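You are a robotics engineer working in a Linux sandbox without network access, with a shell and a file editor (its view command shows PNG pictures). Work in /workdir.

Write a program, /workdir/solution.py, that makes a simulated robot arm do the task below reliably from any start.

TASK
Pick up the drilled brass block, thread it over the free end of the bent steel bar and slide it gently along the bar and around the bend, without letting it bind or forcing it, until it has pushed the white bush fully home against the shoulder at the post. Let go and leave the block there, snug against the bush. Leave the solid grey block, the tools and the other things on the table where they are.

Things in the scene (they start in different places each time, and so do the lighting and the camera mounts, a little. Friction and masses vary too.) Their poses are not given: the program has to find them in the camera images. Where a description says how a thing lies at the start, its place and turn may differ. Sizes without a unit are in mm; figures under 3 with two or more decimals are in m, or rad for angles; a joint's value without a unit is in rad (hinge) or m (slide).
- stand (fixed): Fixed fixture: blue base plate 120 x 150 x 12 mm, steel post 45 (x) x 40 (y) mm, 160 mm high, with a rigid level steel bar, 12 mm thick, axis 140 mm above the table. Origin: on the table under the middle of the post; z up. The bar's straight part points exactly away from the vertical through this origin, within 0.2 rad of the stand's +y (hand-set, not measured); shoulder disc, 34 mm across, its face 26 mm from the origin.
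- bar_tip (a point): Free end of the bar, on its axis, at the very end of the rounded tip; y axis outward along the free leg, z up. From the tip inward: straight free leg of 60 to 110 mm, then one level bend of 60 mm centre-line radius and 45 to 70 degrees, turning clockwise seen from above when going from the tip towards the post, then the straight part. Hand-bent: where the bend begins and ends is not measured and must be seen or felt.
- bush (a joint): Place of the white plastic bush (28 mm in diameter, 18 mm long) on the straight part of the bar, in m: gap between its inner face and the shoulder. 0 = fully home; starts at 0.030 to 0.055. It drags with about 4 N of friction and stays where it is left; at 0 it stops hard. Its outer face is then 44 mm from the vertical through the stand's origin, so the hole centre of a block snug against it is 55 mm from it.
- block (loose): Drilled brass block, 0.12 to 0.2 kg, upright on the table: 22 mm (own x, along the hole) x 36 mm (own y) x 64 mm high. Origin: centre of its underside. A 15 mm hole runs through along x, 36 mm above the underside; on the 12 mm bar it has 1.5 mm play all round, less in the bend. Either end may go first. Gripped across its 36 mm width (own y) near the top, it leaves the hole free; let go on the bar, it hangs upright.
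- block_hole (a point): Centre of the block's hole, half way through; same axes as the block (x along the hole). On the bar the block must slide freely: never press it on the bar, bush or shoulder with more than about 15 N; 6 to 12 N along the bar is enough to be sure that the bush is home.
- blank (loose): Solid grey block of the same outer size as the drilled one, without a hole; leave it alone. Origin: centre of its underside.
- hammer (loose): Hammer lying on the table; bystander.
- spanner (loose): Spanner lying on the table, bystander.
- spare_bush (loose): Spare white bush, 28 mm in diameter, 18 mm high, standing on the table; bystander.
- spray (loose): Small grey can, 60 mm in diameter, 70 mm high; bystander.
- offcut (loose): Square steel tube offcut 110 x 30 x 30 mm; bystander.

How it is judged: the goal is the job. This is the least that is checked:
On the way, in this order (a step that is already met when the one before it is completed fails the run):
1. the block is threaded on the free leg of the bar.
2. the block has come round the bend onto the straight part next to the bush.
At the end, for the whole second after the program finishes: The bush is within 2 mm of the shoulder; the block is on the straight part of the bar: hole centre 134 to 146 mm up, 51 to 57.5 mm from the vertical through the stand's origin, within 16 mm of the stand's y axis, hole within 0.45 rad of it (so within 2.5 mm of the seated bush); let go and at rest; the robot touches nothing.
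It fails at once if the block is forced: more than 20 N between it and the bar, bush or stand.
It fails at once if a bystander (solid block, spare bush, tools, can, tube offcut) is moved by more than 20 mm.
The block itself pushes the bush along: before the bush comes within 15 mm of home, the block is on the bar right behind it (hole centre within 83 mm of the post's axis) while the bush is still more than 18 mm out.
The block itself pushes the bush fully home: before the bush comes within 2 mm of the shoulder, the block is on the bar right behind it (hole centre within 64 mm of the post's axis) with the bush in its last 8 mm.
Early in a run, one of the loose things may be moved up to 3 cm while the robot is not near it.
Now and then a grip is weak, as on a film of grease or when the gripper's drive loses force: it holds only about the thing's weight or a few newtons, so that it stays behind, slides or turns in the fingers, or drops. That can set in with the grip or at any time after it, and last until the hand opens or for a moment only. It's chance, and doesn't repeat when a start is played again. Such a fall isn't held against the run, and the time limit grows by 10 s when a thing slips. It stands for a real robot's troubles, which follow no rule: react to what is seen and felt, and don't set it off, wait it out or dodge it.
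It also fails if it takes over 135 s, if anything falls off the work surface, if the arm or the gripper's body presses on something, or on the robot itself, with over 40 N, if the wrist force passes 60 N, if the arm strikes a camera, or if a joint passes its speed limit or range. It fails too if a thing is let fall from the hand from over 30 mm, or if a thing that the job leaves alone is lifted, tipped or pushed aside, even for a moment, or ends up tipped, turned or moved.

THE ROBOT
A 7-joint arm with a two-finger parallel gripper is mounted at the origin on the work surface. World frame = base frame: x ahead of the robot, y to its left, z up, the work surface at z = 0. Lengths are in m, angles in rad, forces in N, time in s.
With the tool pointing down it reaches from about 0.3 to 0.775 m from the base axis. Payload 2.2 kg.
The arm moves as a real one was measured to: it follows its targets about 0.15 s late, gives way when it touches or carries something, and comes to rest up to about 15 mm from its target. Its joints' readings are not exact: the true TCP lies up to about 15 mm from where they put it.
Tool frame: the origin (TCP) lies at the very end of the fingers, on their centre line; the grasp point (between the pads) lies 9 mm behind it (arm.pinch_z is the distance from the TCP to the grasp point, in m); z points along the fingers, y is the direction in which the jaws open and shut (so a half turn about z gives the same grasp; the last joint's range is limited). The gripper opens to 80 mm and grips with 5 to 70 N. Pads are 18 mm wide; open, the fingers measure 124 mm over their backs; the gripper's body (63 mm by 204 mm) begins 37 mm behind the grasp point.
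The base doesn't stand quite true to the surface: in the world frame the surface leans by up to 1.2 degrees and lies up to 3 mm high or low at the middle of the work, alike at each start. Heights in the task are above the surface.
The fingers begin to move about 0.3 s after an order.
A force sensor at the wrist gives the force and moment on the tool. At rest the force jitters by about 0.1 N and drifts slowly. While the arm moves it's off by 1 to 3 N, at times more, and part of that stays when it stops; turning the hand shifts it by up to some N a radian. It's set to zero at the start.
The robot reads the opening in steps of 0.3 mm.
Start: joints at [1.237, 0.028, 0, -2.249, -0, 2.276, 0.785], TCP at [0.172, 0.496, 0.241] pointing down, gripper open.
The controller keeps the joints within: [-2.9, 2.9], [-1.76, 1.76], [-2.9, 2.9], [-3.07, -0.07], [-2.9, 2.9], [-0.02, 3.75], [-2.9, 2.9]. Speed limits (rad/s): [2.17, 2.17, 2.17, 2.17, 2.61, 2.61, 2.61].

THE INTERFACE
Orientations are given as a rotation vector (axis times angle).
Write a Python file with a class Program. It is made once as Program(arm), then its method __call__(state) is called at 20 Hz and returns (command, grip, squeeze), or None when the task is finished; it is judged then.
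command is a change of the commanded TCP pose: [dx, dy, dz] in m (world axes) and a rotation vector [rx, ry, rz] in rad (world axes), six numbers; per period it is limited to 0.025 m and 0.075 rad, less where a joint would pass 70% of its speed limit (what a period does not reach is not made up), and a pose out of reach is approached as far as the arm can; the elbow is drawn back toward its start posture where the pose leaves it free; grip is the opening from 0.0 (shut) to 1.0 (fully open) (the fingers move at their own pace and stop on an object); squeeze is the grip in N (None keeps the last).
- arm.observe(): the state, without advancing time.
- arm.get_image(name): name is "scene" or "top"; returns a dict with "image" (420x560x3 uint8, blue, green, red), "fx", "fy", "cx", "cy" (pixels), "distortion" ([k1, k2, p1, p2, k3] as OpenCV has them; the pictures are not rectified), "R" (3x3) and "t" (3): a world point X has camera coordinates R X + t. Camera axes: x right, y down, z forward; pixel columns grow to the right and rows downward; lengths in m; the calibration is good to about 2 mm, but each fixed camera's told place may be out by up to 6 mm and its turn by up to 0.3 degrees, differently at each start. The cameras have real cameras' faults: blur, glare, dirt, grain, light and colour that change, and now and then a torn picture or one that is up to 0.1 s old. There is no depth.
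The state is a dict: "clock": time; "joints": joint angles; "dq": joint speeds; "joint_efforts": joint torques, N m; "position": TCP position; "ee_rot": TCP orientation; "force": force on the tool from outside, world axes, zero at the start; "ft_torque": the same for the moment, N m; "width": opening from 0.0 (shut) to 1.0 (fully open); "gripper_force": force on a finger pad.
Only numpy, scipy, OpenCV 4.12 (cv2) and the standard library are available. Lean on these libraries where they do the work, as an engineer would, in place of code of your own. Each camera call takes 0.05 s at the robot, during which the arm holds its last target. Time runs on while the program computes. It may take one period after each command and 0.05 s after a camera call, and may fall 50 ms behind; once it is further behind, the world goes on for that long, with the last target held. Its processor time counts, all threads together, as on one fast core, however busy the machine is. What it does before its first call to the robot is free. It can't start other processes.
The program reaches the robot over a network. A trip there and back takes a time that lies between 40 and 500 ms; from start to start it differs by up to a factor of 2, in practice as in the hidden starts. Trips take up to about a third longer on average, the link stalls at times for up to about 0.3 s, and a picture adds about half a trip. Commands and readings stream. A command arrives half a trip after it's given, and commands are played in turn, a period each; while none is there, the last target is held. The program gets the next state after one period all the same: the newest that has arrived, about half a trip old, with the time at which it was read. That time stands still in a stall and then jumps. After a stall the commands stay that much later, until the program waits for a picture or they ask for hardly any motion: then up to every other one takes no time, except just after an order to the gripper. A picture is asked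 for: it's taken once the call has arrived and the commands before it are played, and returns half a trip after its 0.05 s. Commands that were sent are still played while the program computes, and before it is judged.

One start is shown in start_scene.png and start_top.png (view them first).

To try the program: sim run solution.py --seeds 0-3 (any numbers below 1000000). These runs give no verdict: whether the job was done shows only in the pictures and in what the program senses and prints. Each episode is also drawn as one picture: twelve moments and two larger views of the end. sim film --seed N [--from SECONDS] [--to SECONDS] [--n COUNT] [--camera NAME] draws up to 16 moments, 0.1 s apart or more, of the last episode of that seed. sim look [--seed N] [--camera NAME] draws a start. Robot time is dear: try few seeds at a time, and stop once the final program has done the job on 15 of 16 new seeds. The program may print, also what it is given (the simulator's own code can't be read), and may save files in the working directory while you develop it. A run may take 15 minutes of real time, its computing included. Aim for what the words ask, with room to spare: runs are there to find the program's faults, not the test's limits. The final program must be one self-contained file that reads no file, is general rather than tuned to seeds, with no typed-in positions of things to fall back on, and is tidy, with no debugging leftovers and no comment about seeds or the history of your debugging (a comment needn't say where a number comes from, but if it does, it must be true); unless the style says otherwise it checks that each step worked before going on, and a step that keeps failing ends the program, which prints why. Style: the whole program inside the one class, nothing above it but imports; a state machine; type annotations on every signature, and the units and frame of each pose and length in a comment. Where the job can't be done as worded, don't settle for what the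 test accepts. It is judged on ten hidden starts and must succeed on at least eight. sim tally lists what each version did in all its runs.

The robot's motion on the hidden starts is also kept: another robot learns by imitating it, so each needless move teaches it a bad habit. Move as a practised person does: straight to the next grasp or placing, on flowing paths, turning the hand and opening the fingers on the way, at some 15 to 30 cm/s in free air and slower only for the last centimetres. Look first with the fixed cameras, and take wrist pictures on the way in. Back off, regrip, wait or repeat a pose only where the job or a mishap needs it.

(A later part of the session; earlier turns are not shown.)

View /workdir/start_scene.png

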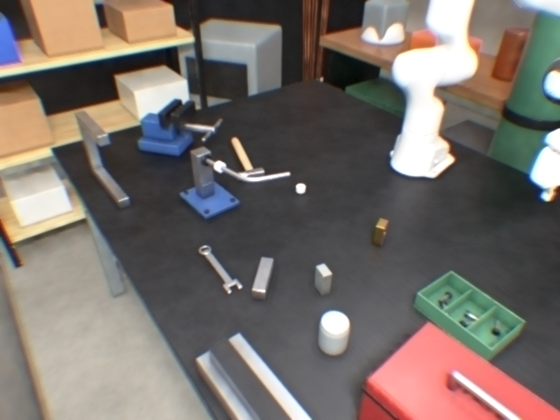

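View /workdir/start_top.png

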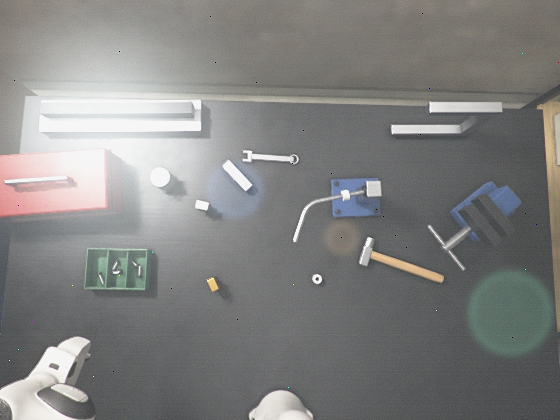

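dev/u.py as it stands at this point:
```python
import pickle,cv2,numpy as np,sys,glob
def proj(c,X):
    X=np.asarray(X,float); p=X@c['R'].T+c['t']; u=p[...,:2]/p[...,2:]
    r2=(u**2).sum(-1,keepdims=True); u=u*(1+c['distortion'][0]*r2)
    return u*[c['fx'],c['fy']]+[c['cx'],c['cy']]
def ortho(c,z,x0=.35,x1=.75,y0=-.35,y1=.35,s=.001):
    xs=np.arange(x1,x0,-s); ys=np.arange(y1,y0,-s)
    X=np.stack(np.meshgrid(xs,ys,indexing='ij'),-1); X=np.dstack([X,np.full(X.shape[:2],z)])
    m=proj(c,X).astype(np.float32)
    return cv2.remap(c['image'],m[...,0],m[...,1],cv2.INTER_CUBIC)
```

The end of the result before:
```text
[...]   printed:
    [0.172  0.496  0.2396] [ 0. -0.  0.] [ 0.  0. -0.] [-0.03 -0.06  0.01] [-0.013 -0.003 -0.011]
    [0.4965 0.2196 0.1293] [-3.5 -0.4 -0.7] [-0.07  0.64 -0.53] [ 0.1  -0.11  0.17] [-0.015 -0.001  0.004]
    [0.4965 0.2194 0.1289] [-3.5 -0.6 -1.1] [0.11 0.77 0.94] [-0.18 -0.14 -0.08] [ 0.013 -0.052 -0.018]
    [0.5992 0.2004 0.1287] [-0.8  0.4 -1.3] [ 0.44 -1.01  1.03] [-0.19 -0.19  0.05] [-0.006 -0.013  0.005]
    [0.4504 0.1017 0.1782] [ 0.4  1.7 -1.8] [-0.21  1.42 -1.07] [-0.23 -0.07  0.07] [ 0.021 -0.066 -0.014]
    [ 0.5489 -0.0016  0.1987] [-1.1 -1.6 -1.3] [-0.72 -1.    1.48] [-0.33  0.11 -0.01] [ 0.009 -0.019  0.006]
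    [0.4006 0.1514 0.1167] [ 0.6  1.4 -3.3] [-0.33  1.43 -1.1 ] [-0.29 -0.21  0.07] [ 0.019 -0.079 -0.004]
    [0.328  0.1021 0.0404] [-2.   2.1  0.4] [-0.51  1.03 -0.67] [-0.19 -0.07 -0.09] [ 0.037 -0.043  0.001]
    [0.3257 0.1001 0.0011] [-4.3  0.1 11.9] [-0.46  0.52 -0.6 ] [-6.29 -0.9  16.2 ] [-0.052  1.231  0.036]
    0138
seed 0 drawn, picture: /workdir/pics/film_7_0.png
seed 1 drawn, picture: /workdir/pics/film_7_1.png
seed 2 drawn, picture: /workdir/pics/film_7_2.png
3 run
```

```bash
cd /workdir; cat > dev/v1.py <<'E'
from u import *
from scipy.spatial.transform import Rotation as Ro
fs=['0277','0507','0138']
for cam in (0,1):
  rows=[]
  for f in fs:
    log,ims=pickle.load(open(f'data/e1_{f}.pkl','rb'))
    r=[]
    for k in ([1,2,3,4,8] if cam else [0,1,2,3,4]):
        c=ims[2*k+cam]; st=c['st']; R=Ro.from_rotvec(st['ee_rot']).as_matrix(); w=st['width']*.04
        ctr=proj(c,st['position']+[0,0,.03]); h=40 if cam else 60; S=400/(2*h)
        im=cv2.warpAffine(c['image'],np.array([[S,0,200-S*ctr[0]],[0,S,200-S*ctr[1]]]),(400,400),flags=cv2.INTER_CUBIC)
        P=[[x,y,0] for x in(-.009,.009) for y in (-w,w)]+[[x,y,-.046] for x in(-.02,.02) for y in (-.102,.102)]
        for q in proj(c,st['position']+np.array(P)@R.T):
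            cv2.circle(im,tuple(np.round((q-ctr)*S+200).astype(int)),2,(0,0,255),-1)
        r.append(im)
    rows.append(np.hstack(r))
  cv2.imwrite(f'pics/{"ba"[cam]}.png',np.vstack(rows))
E
cat >> dev/u.py <<'E'
def plot(series,fn,W=1800,H=200,marks=()):
    out=[]
    cols=[(0,0,220),(0,150,0),(220,0,0),(0,0,0),(200,0,200)]
    for name,t,Y in series:
        Y=np.asarray(Y,float).reshape(len(t),-1); t=np.asarray(t)
        im=np.full((H,W,3),255,np.uint8); lo,hi=np.nanmin(Y),np.nanmax(Y); hi+=1e-9
        fx=lambda v:(v-t[0])/(t[-1]-t[0])*(W-60)+55
        fy=lambda v:H-12-(v-lo)/(hi-lo)*(H-24)
        st=10**np.floor(np.log10((hi-lo)/2)); st*=2 if (hi-lo)/st>10 else 1
        for v in np.arange(np.ceil(lo/st)*st,hi,st):
            cv2.line(im,(55,int(fy(v))),(W,int(fy(v))),(150,150,150) if abs(v)<1e-9 else (225,225,225)); cv2.putText(im,'%.3g'%(round(v,6)),(2,int(fy(v))+4),0,.4,(0,0,0))
        for v in np.arange(np.ceil(t[0]),t[-1]):
            cv2.line(im,(int(fx(v)),0),(int(fx(v)),H),(225,225,225)); cv2.putText(im,'%d'%v,(int(fx(v)),H-2),0,.35,(0,0,0))
        for tm,l in marks:
            if t[0]<=tm<=t[-1]: cv2.line(im,(int(fx(tm)),0),(int(fx(tm)),H),(0,180,255)); cv2.putText(im,l,(int(fx(tm)),26),0,.4,(0,100,200))
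        for j in range(Y.shape[1]):
            ok=np.isfinite(Y[:,j]); cv2.polylines(im,[np.c_[fx(t),fy(Y[:,j])][ok].astype(np.int32)],False,cols[j%5],1,cv2.LINE_AA)
        cv2.putText(im,name,(60,12),0,.5,(0,0,0)); im[-1]=0; out.append(im)
    cv2.imwrite(fn,np.vstack(out))
E
cat > dev/v2.py <<'E'
from u import *
from scipy.spatial.transform import Rotation as Ro
log,ims=pickle.load(open(f'data/e1_0277.pkl','rb'))
A=lambda k:np.array([l[k] for l in log])
t=np.arange(len(log))*.05
er=np.degrees((Ro.from_rotvec(A('ee_rot'))*Ro.from_rotvec(A('cr')).inv()).as_rotvec())
e=(A('position')-A('cp'))*1e3
plot([('perr',t,np.clip(e,-15,15)),('rerr',t,np.clip(er,-4,4)),('F',t,np.clip(A('force'),-5,5)),('M',t,np.clip(A('ft_torque'),-.4,.4)),('clock',t,np.clip(np.diff(A('clock'),prepend=0),0,.3)),('w',t,np.c_[A('width'),A('gripper_force')/40])],'pics/c.png',H=250)
for l in log[-115::3]: print(round(l['clock'],2),np.round(l['cp']*1e3,1),np.round(l['position']*1e3,1),np.round(l['force'],1),np.round(l['ft_torque'],2))
E
python3 dev/v1.py; python3 dev/v2.py
```

View /workdir/pics/a.png

View /workdir/pics/b.png

View /workdir/pics/c.png

```text
51.18 [330. 100.   6.] [325.6 100.4  12.8] [ 0.3 -0.7  0.1] [ 0.01 -0.06 -0.01]
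51.33 [330.  100.    4.8] [325.6 100.4  12. ] [ 0.3 -0.6  0.2] [ 0.02 -0.07  0.02]
51.48 [330.  100.    3.6] [325.6 100.3  10.9] [ 0.5 -0.5  0.1] [ 0.01 -0.07  0.  ]
51.62 [330.  100.    2.4] [325.6 100.3   9.7] [ 0.5 -0.7  0.2] [ 0.01 -0.07 -0.  ]
51.77 [330.  100.    1.2] [325.6 100.3   8.4] [ 0.4 -0.8 -0.1] [ 0.03 -0.07 -0.01]
51.92 [330. 100.   0.] [325.6 100.3   7.2] [ 0.1 -0.6 -0.1] [-0.   -0.06  0.01]
52.07 [330.  100.   -1.2] [325.7 100.2   6.1] [ 0.4 -0.7 -0. ] [ 0.02 -0.08 -0.01]
52.23 [330.  100.   -2.4] [325.7 100.2   4.8] [ 0.3 -0.4 -0.1] [ 0.02 -0.06 -0.  ]
52.37 [330.  100.   -3.6] [325.7 100.2   3.7] [ 0.3 -0.8 -0.2] [ 0.02 -0.07 -0.01]
52.53 [330.  100.   -4.8] [325.7 100.2   2.4] [ 0.3 -0.9  0.2] [ 0.01 -0.06 -0.01]
52.67 [330. 100.  -6.] [325.8 100.2   1.3] [-1.9 -1.4  7.1] [-0.07  0.5   0.  ]
52.83 [330.  100.   -7.2] [325.8 100.2   1.3] [-3.3 -2.   8.1] [-0.19  0.75  0.02]
52.98 [330.  100.   -8.4] [325.8 100.2   1.3] [-3.4 -2.   8.2] [-0.17  0.75  0.02]
53.13 [330.  100.   -9.6] [325.8 100.2   1.3] [-3.4 -2.   8.9] [-0.16  0.76  0.01]
53.27 [330.  100.  -10.8] [325.8 100.2   1.2] [-4.1 -2.2 10.9] [-0.2   0.9   0.03]
53.42 [330.  100.  -11.6] [325.8 100.2   1.2] [-4.5 -2.1 12.3] [-0.19  0.98  0.03]
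53.58 [330.  100.  -11.6] [325.8 100.2   1.2] [-5. -2. 14.] [-0.17  1.07  0.03]
53.73 [330.  100.  -11.6] [325.7 100.2   1.1] [-5.4 -2.  15.7] [-0.12  1.17  0.03]
53.88 [330.  100.  -11.6] [325.7 100.2   1.1] [-6.  -1.9 17.3] [-0.07  1.26  0.04]
55.05 [330.  100.  -10.1] [325.7 100.2   1.1] [-6.1 -1.8 17.5] [-0.06  1.28  0.03]
55.2 [330.  100.   -8.6] [325.7 100.2   1.1] [-6.  -1.8 17.5] [-0.07  1.29  0.04]
55.31 [330.  100.   -7.1] [325.7 100.2   1.1] [-5.9 -1.7 17.4] [-0.07  1.29  0.03]
55.46 [330.  100.   -5.6] [325.7 100.2   1.1] [-6.  -1.7 17.5] [-0.06  1.28  0.05]
55.64 [330.  100.   -4.1] [325.7 100.2   1.1] [-5.9 -1.7 17.5] [-0.07  1.28  0.02]
55.79 [330.  100.   -2.6] [325.7 100.2   1.1] [-6.  -1.8 17.5] [-0.06  1.29  0.04]
55.93 [330.  100.   -1.1] [325.7 100.2   1.1] [-6.  -1.8 16.7] [-0.07  1.27  0.04]
56.09 [330.  100.    0.4] [325.8 100.2   1.1] [-5.7 -1.8 14.7] [-0.08  1.22  0.03]
56.24 [330.  100.    1.9] [325.8 100.2   1.1] [-5.6 -1.7 13. ] [-0.08  1.21  0.02]
56.38 [330.  100.    3.4] [325.8 100.2   1.2] [-5.3 -1.6 11.4] [-0.08  1.17  0.04]
56.55 [330.  100.    4.9] [325.9 100.2   1.2] [-5.1 -1.7  9.4] [-0.09  1.14  0.04]
56.69 [330.  100.    6.4] [325.9 100.2   1.2] [-5.  -1.7  7.9] [-0.1   1.1   0.03]
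56.84 [330.  100.    7.9] [325.9 100.2   1.3] [-4.9 -1.6  6.2] [-0.11  1.07  0.05]
56.99 [330.  100.    9.4] [325.9 100.2   1.3] [-4.4 -1.5  4. ] [-0.13  0.95  0.01]
57.13 [330.  100.   10.9] [327.7 100.7   1.9] [ 0.4 -0.5  0.1] [ 0.02 -0.06 -0.02]
57.29 [330.  100.   12.4] [329.  101.2   2.8] [ 0.4 -0.9  0.3] [ 0.   -0.03 -0.01]
57.44 [330.  100.   13.9] [330.2 101.6   4.1] [ 0.6 -0.7  0. ] [ 0.01 -0.04  0.  ]
57.59 [330.  100.   15.4] [331.3 101.9   5.3] [ 0.3 -0.8 -0.1] [ 0.01 -0.03 -0.02]
57.73 [330.  100.   16.9] [332.3 102.3   6.5] [ 0.2 -0.8  0.2] [ 0.   -0.03 -0.  ]
57.89 [330.  100.   18.4] [333.3 102.6   7.7] [ 0.4 -0.8 -0. ] [ 0.01 -0.03 -0.  ]
```

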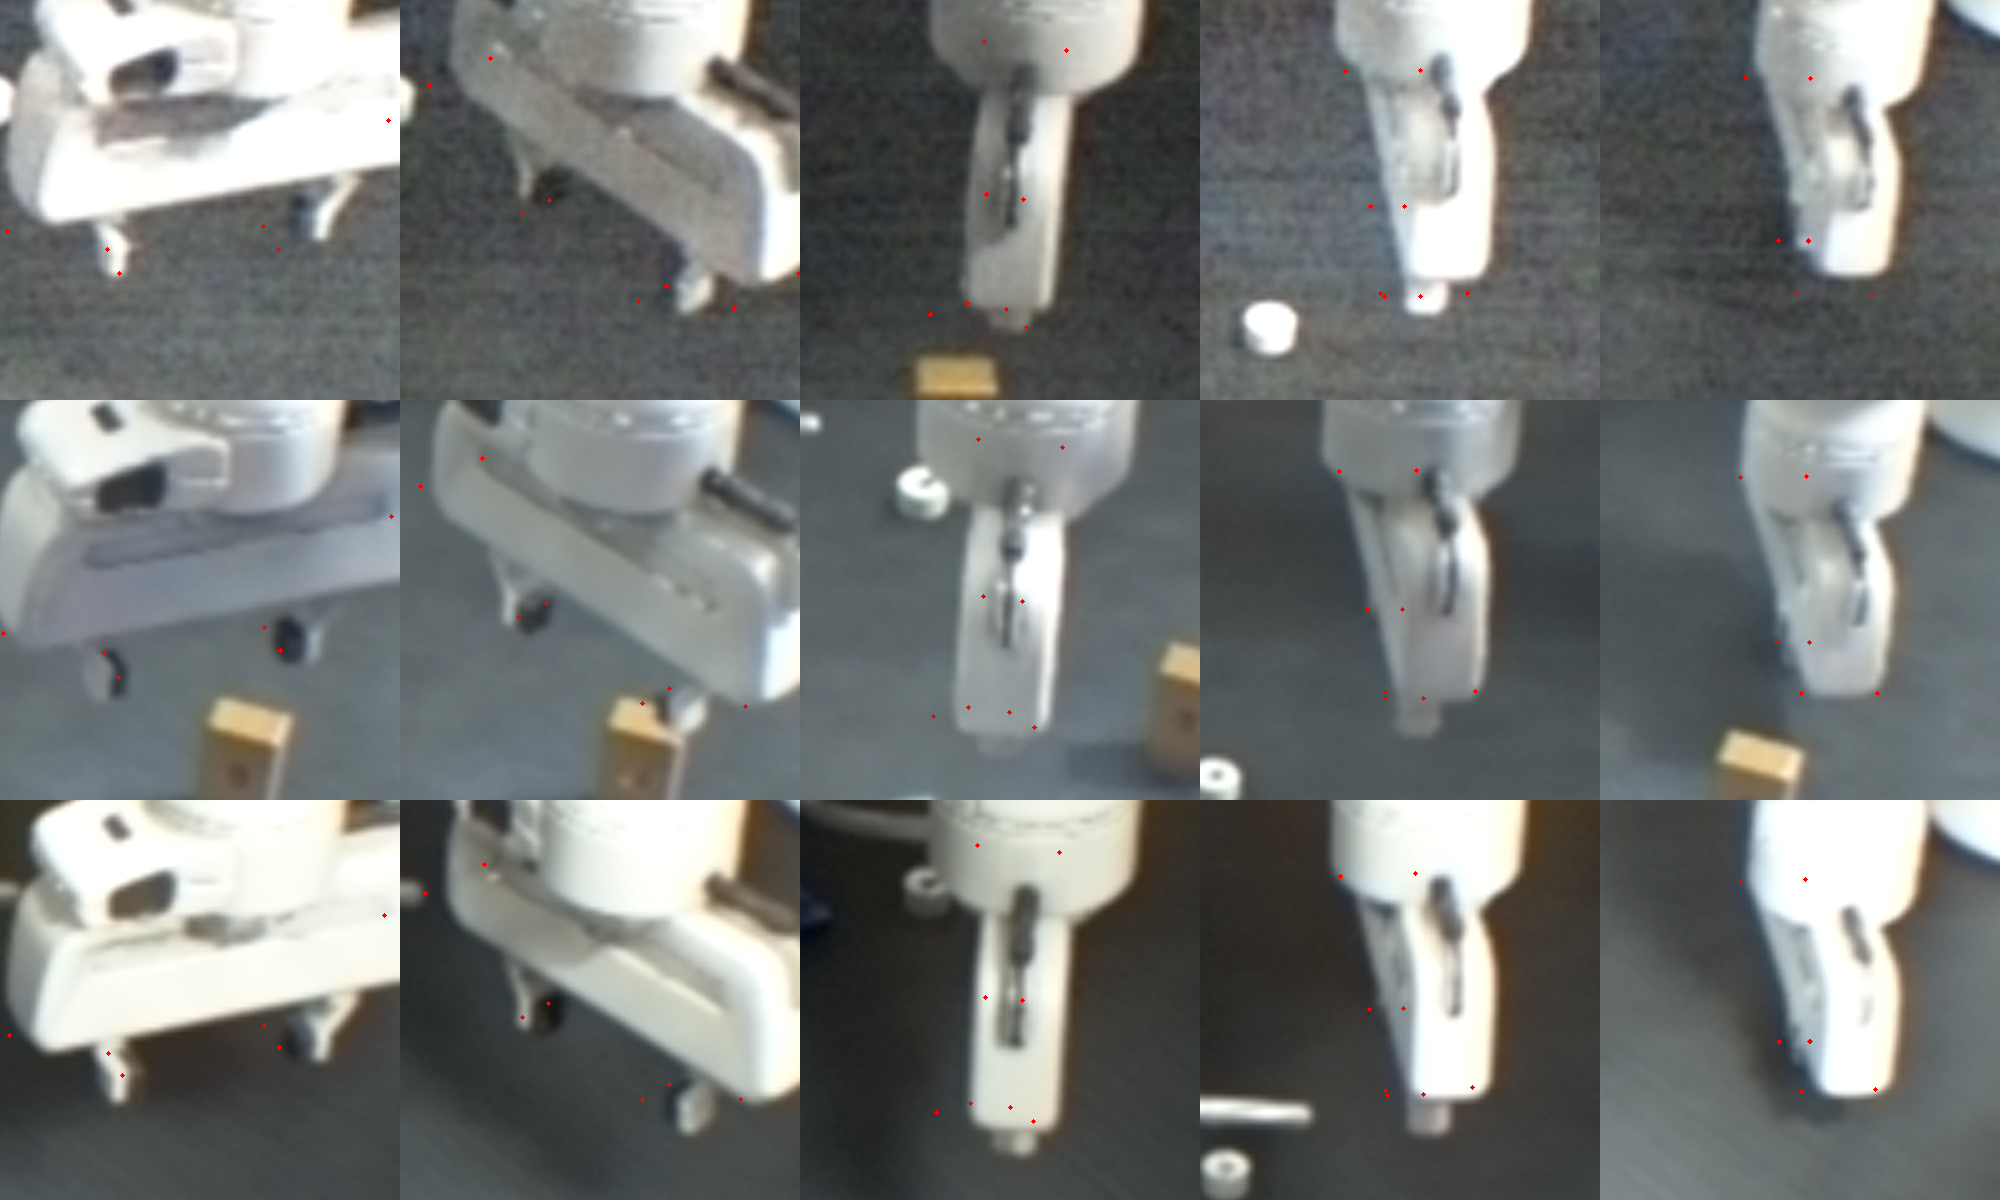

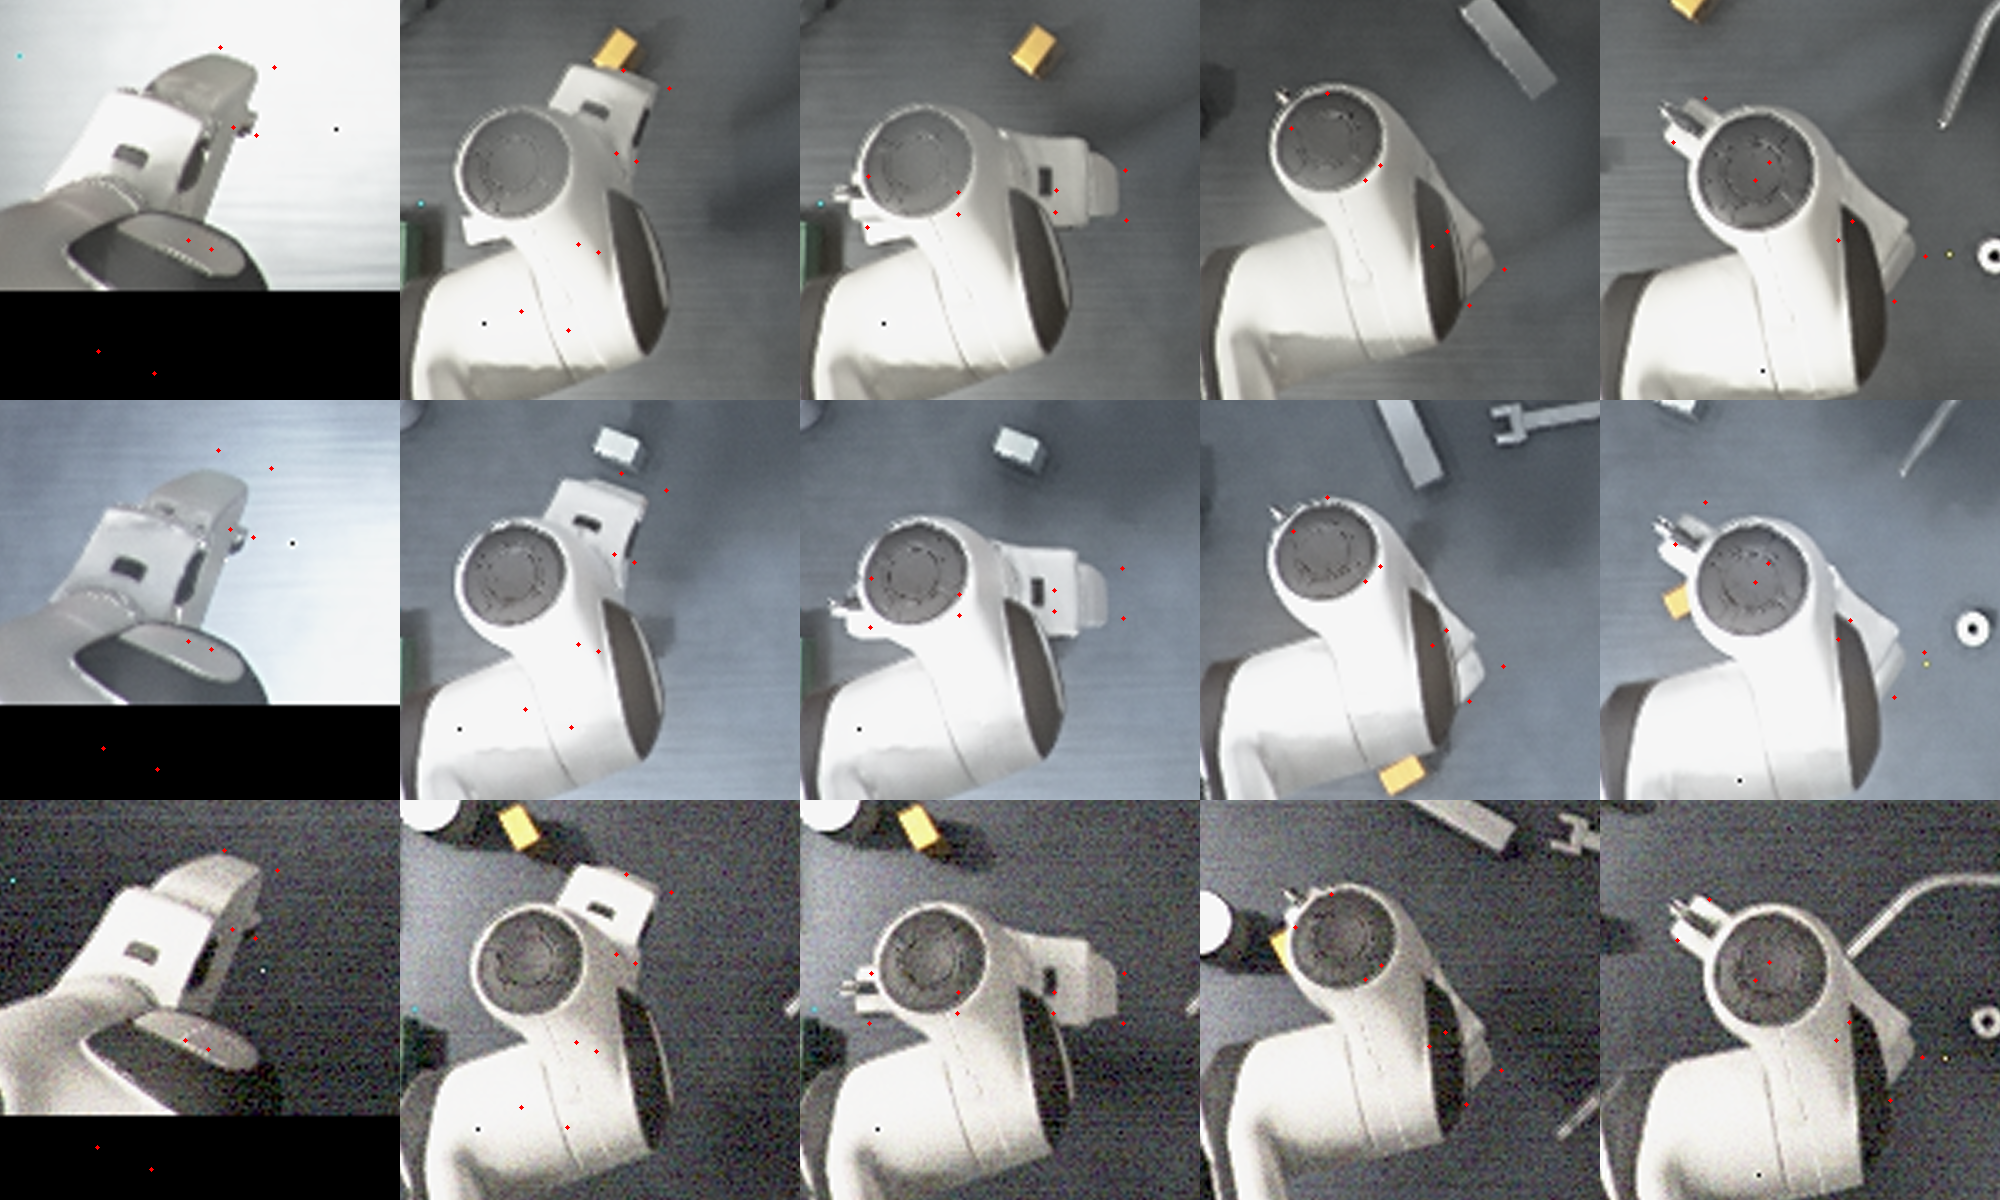

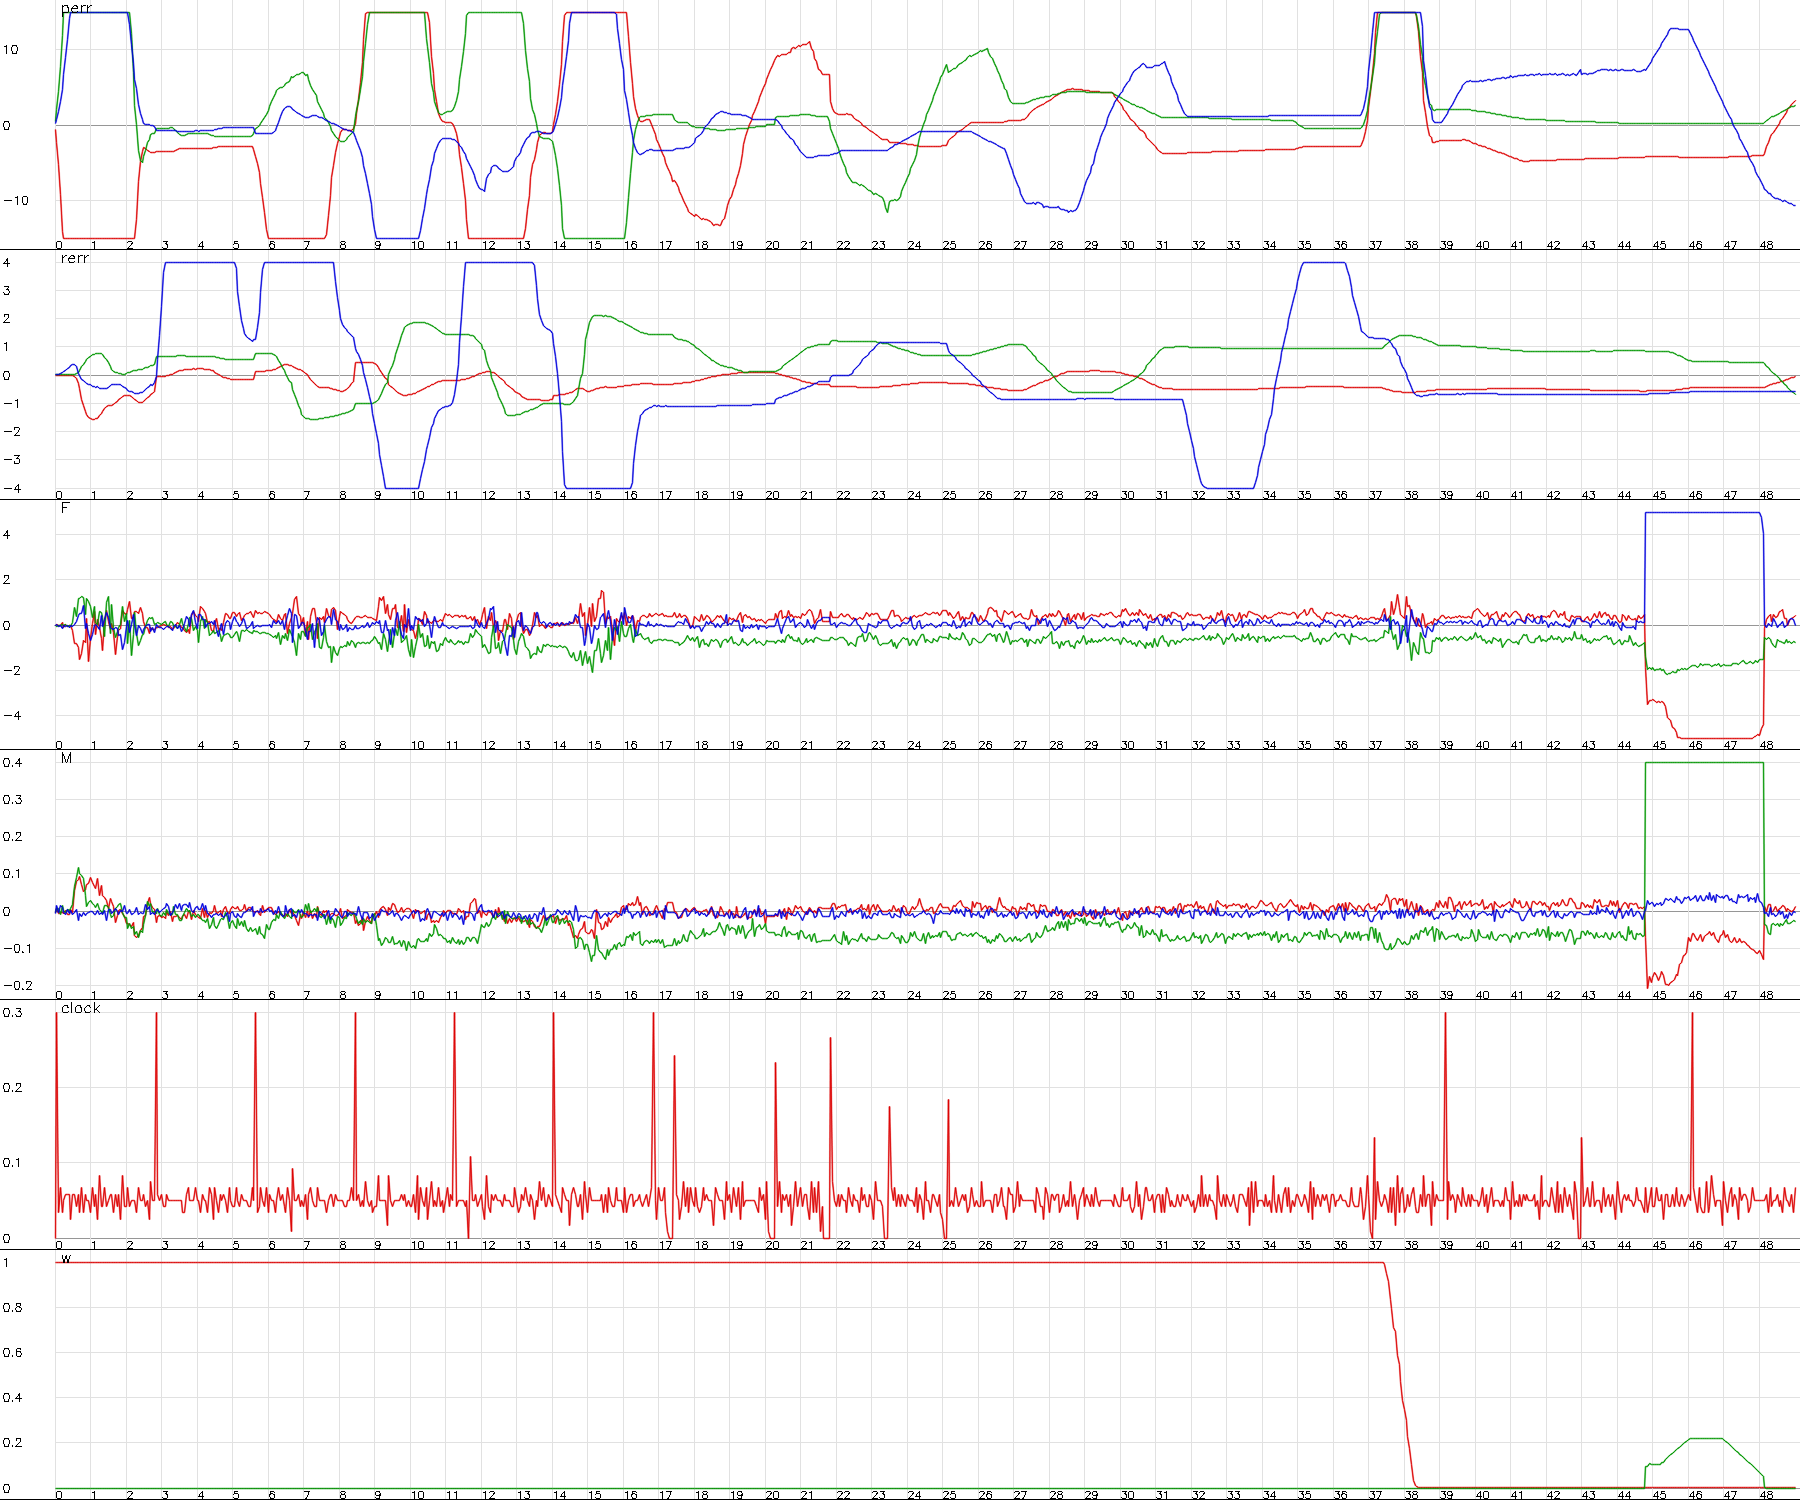

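```bash
cd /workdir; cat >> dev/u.py <<'E'
from scipy.spatial.transform import Rotation as Ro
DH=[(0,.333,0),(0,0,-1),(0,.316,1),(.0825,0,1),(-.0825,.384,-1),(0,0,1),(.088,0,1)]
def fk(q,L=.2192):
    T=np.eye(4); Z=[];O=[]
    for (a,d,s),th in zip(DH,q):
        ca,sa=(1,0) if s==0 else (0,s); c,n=np.cos(th),np.sin(th)
        T=T@np.array([[c,-n,0,a],[n*ca,c*ca,-sa,-d*sa],[n*sa,c*sa,ca,d*ca],[0,0,0,1]]); Z.append(T[:3,2]);O.append(T[:3,3])
    p=T[:3,3]+L*T[:3,2]; R=T[:3,:3]@Ro.from_euler('z',-np.pi/4).as_matrix()
    Z=np.array(Z);O=np.array(O)
    return p,R,np.vstack([np.cross(Z,p-O).T,Z.T])
E
cat > dev/v3.py <<'E'
from u import *
log,ims=pickle.load(open(f'data/e1_0277.pkl','rb'))
A=lambda k:np.array([l[k] for l in log])
for l in log[::200]:
    p,R,J=fk(l['joints']); print(np.round((p-l['position'])*1e3,2),np.round((Ro.from_matrix(R)*Ro.from_rotvec(l['ee_rot']).inv()).as_rotvec(),4),np.round(l['joints'],2))
t=np.arange(len(log))*.05; s=slice(320,None)
q=A('joints');tau=A('joint_efforts');dq=A('dq')
plot([(f'tau{j+1}',t[s],tau[s,j]) for j in range(7)]+[('dq1-3',t[s],np.clip(dq[s,:3],-.06,.06)),('dq4-7',t[s],np.clip(dq[s,3:],-.06,.06))],'pics/c.png',H=170)
E
python3 dev/v3.py
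```

View /workdir/pics/c.png

```text
[ 0. -0. -0.] [0. 0. 0.] [ 1.24  0.03  0.   -2.25 -0.    2.28  0.79]
[ 0. -0.  0.] [0. 0. 0.] [ 0.37  0.22 -0.1  -2.24  0.03  2.43  1.74]
[ 0. -0.  0.] [ 0. -0.  0.] [ 0.3   0.08  0.05 -2.58 -0.    2.66  1.75]
[ 0. -0.  0.] [-0. -0.  0.] [ 0.37 -0.01 -0.   -2.63 -0.    2.63  1.77]
[ 0. -0.  0.] [0. 0. 0.] [ 0.32  0.17 -0.02 -2.86 -0.    3.01  1.7 ]
```

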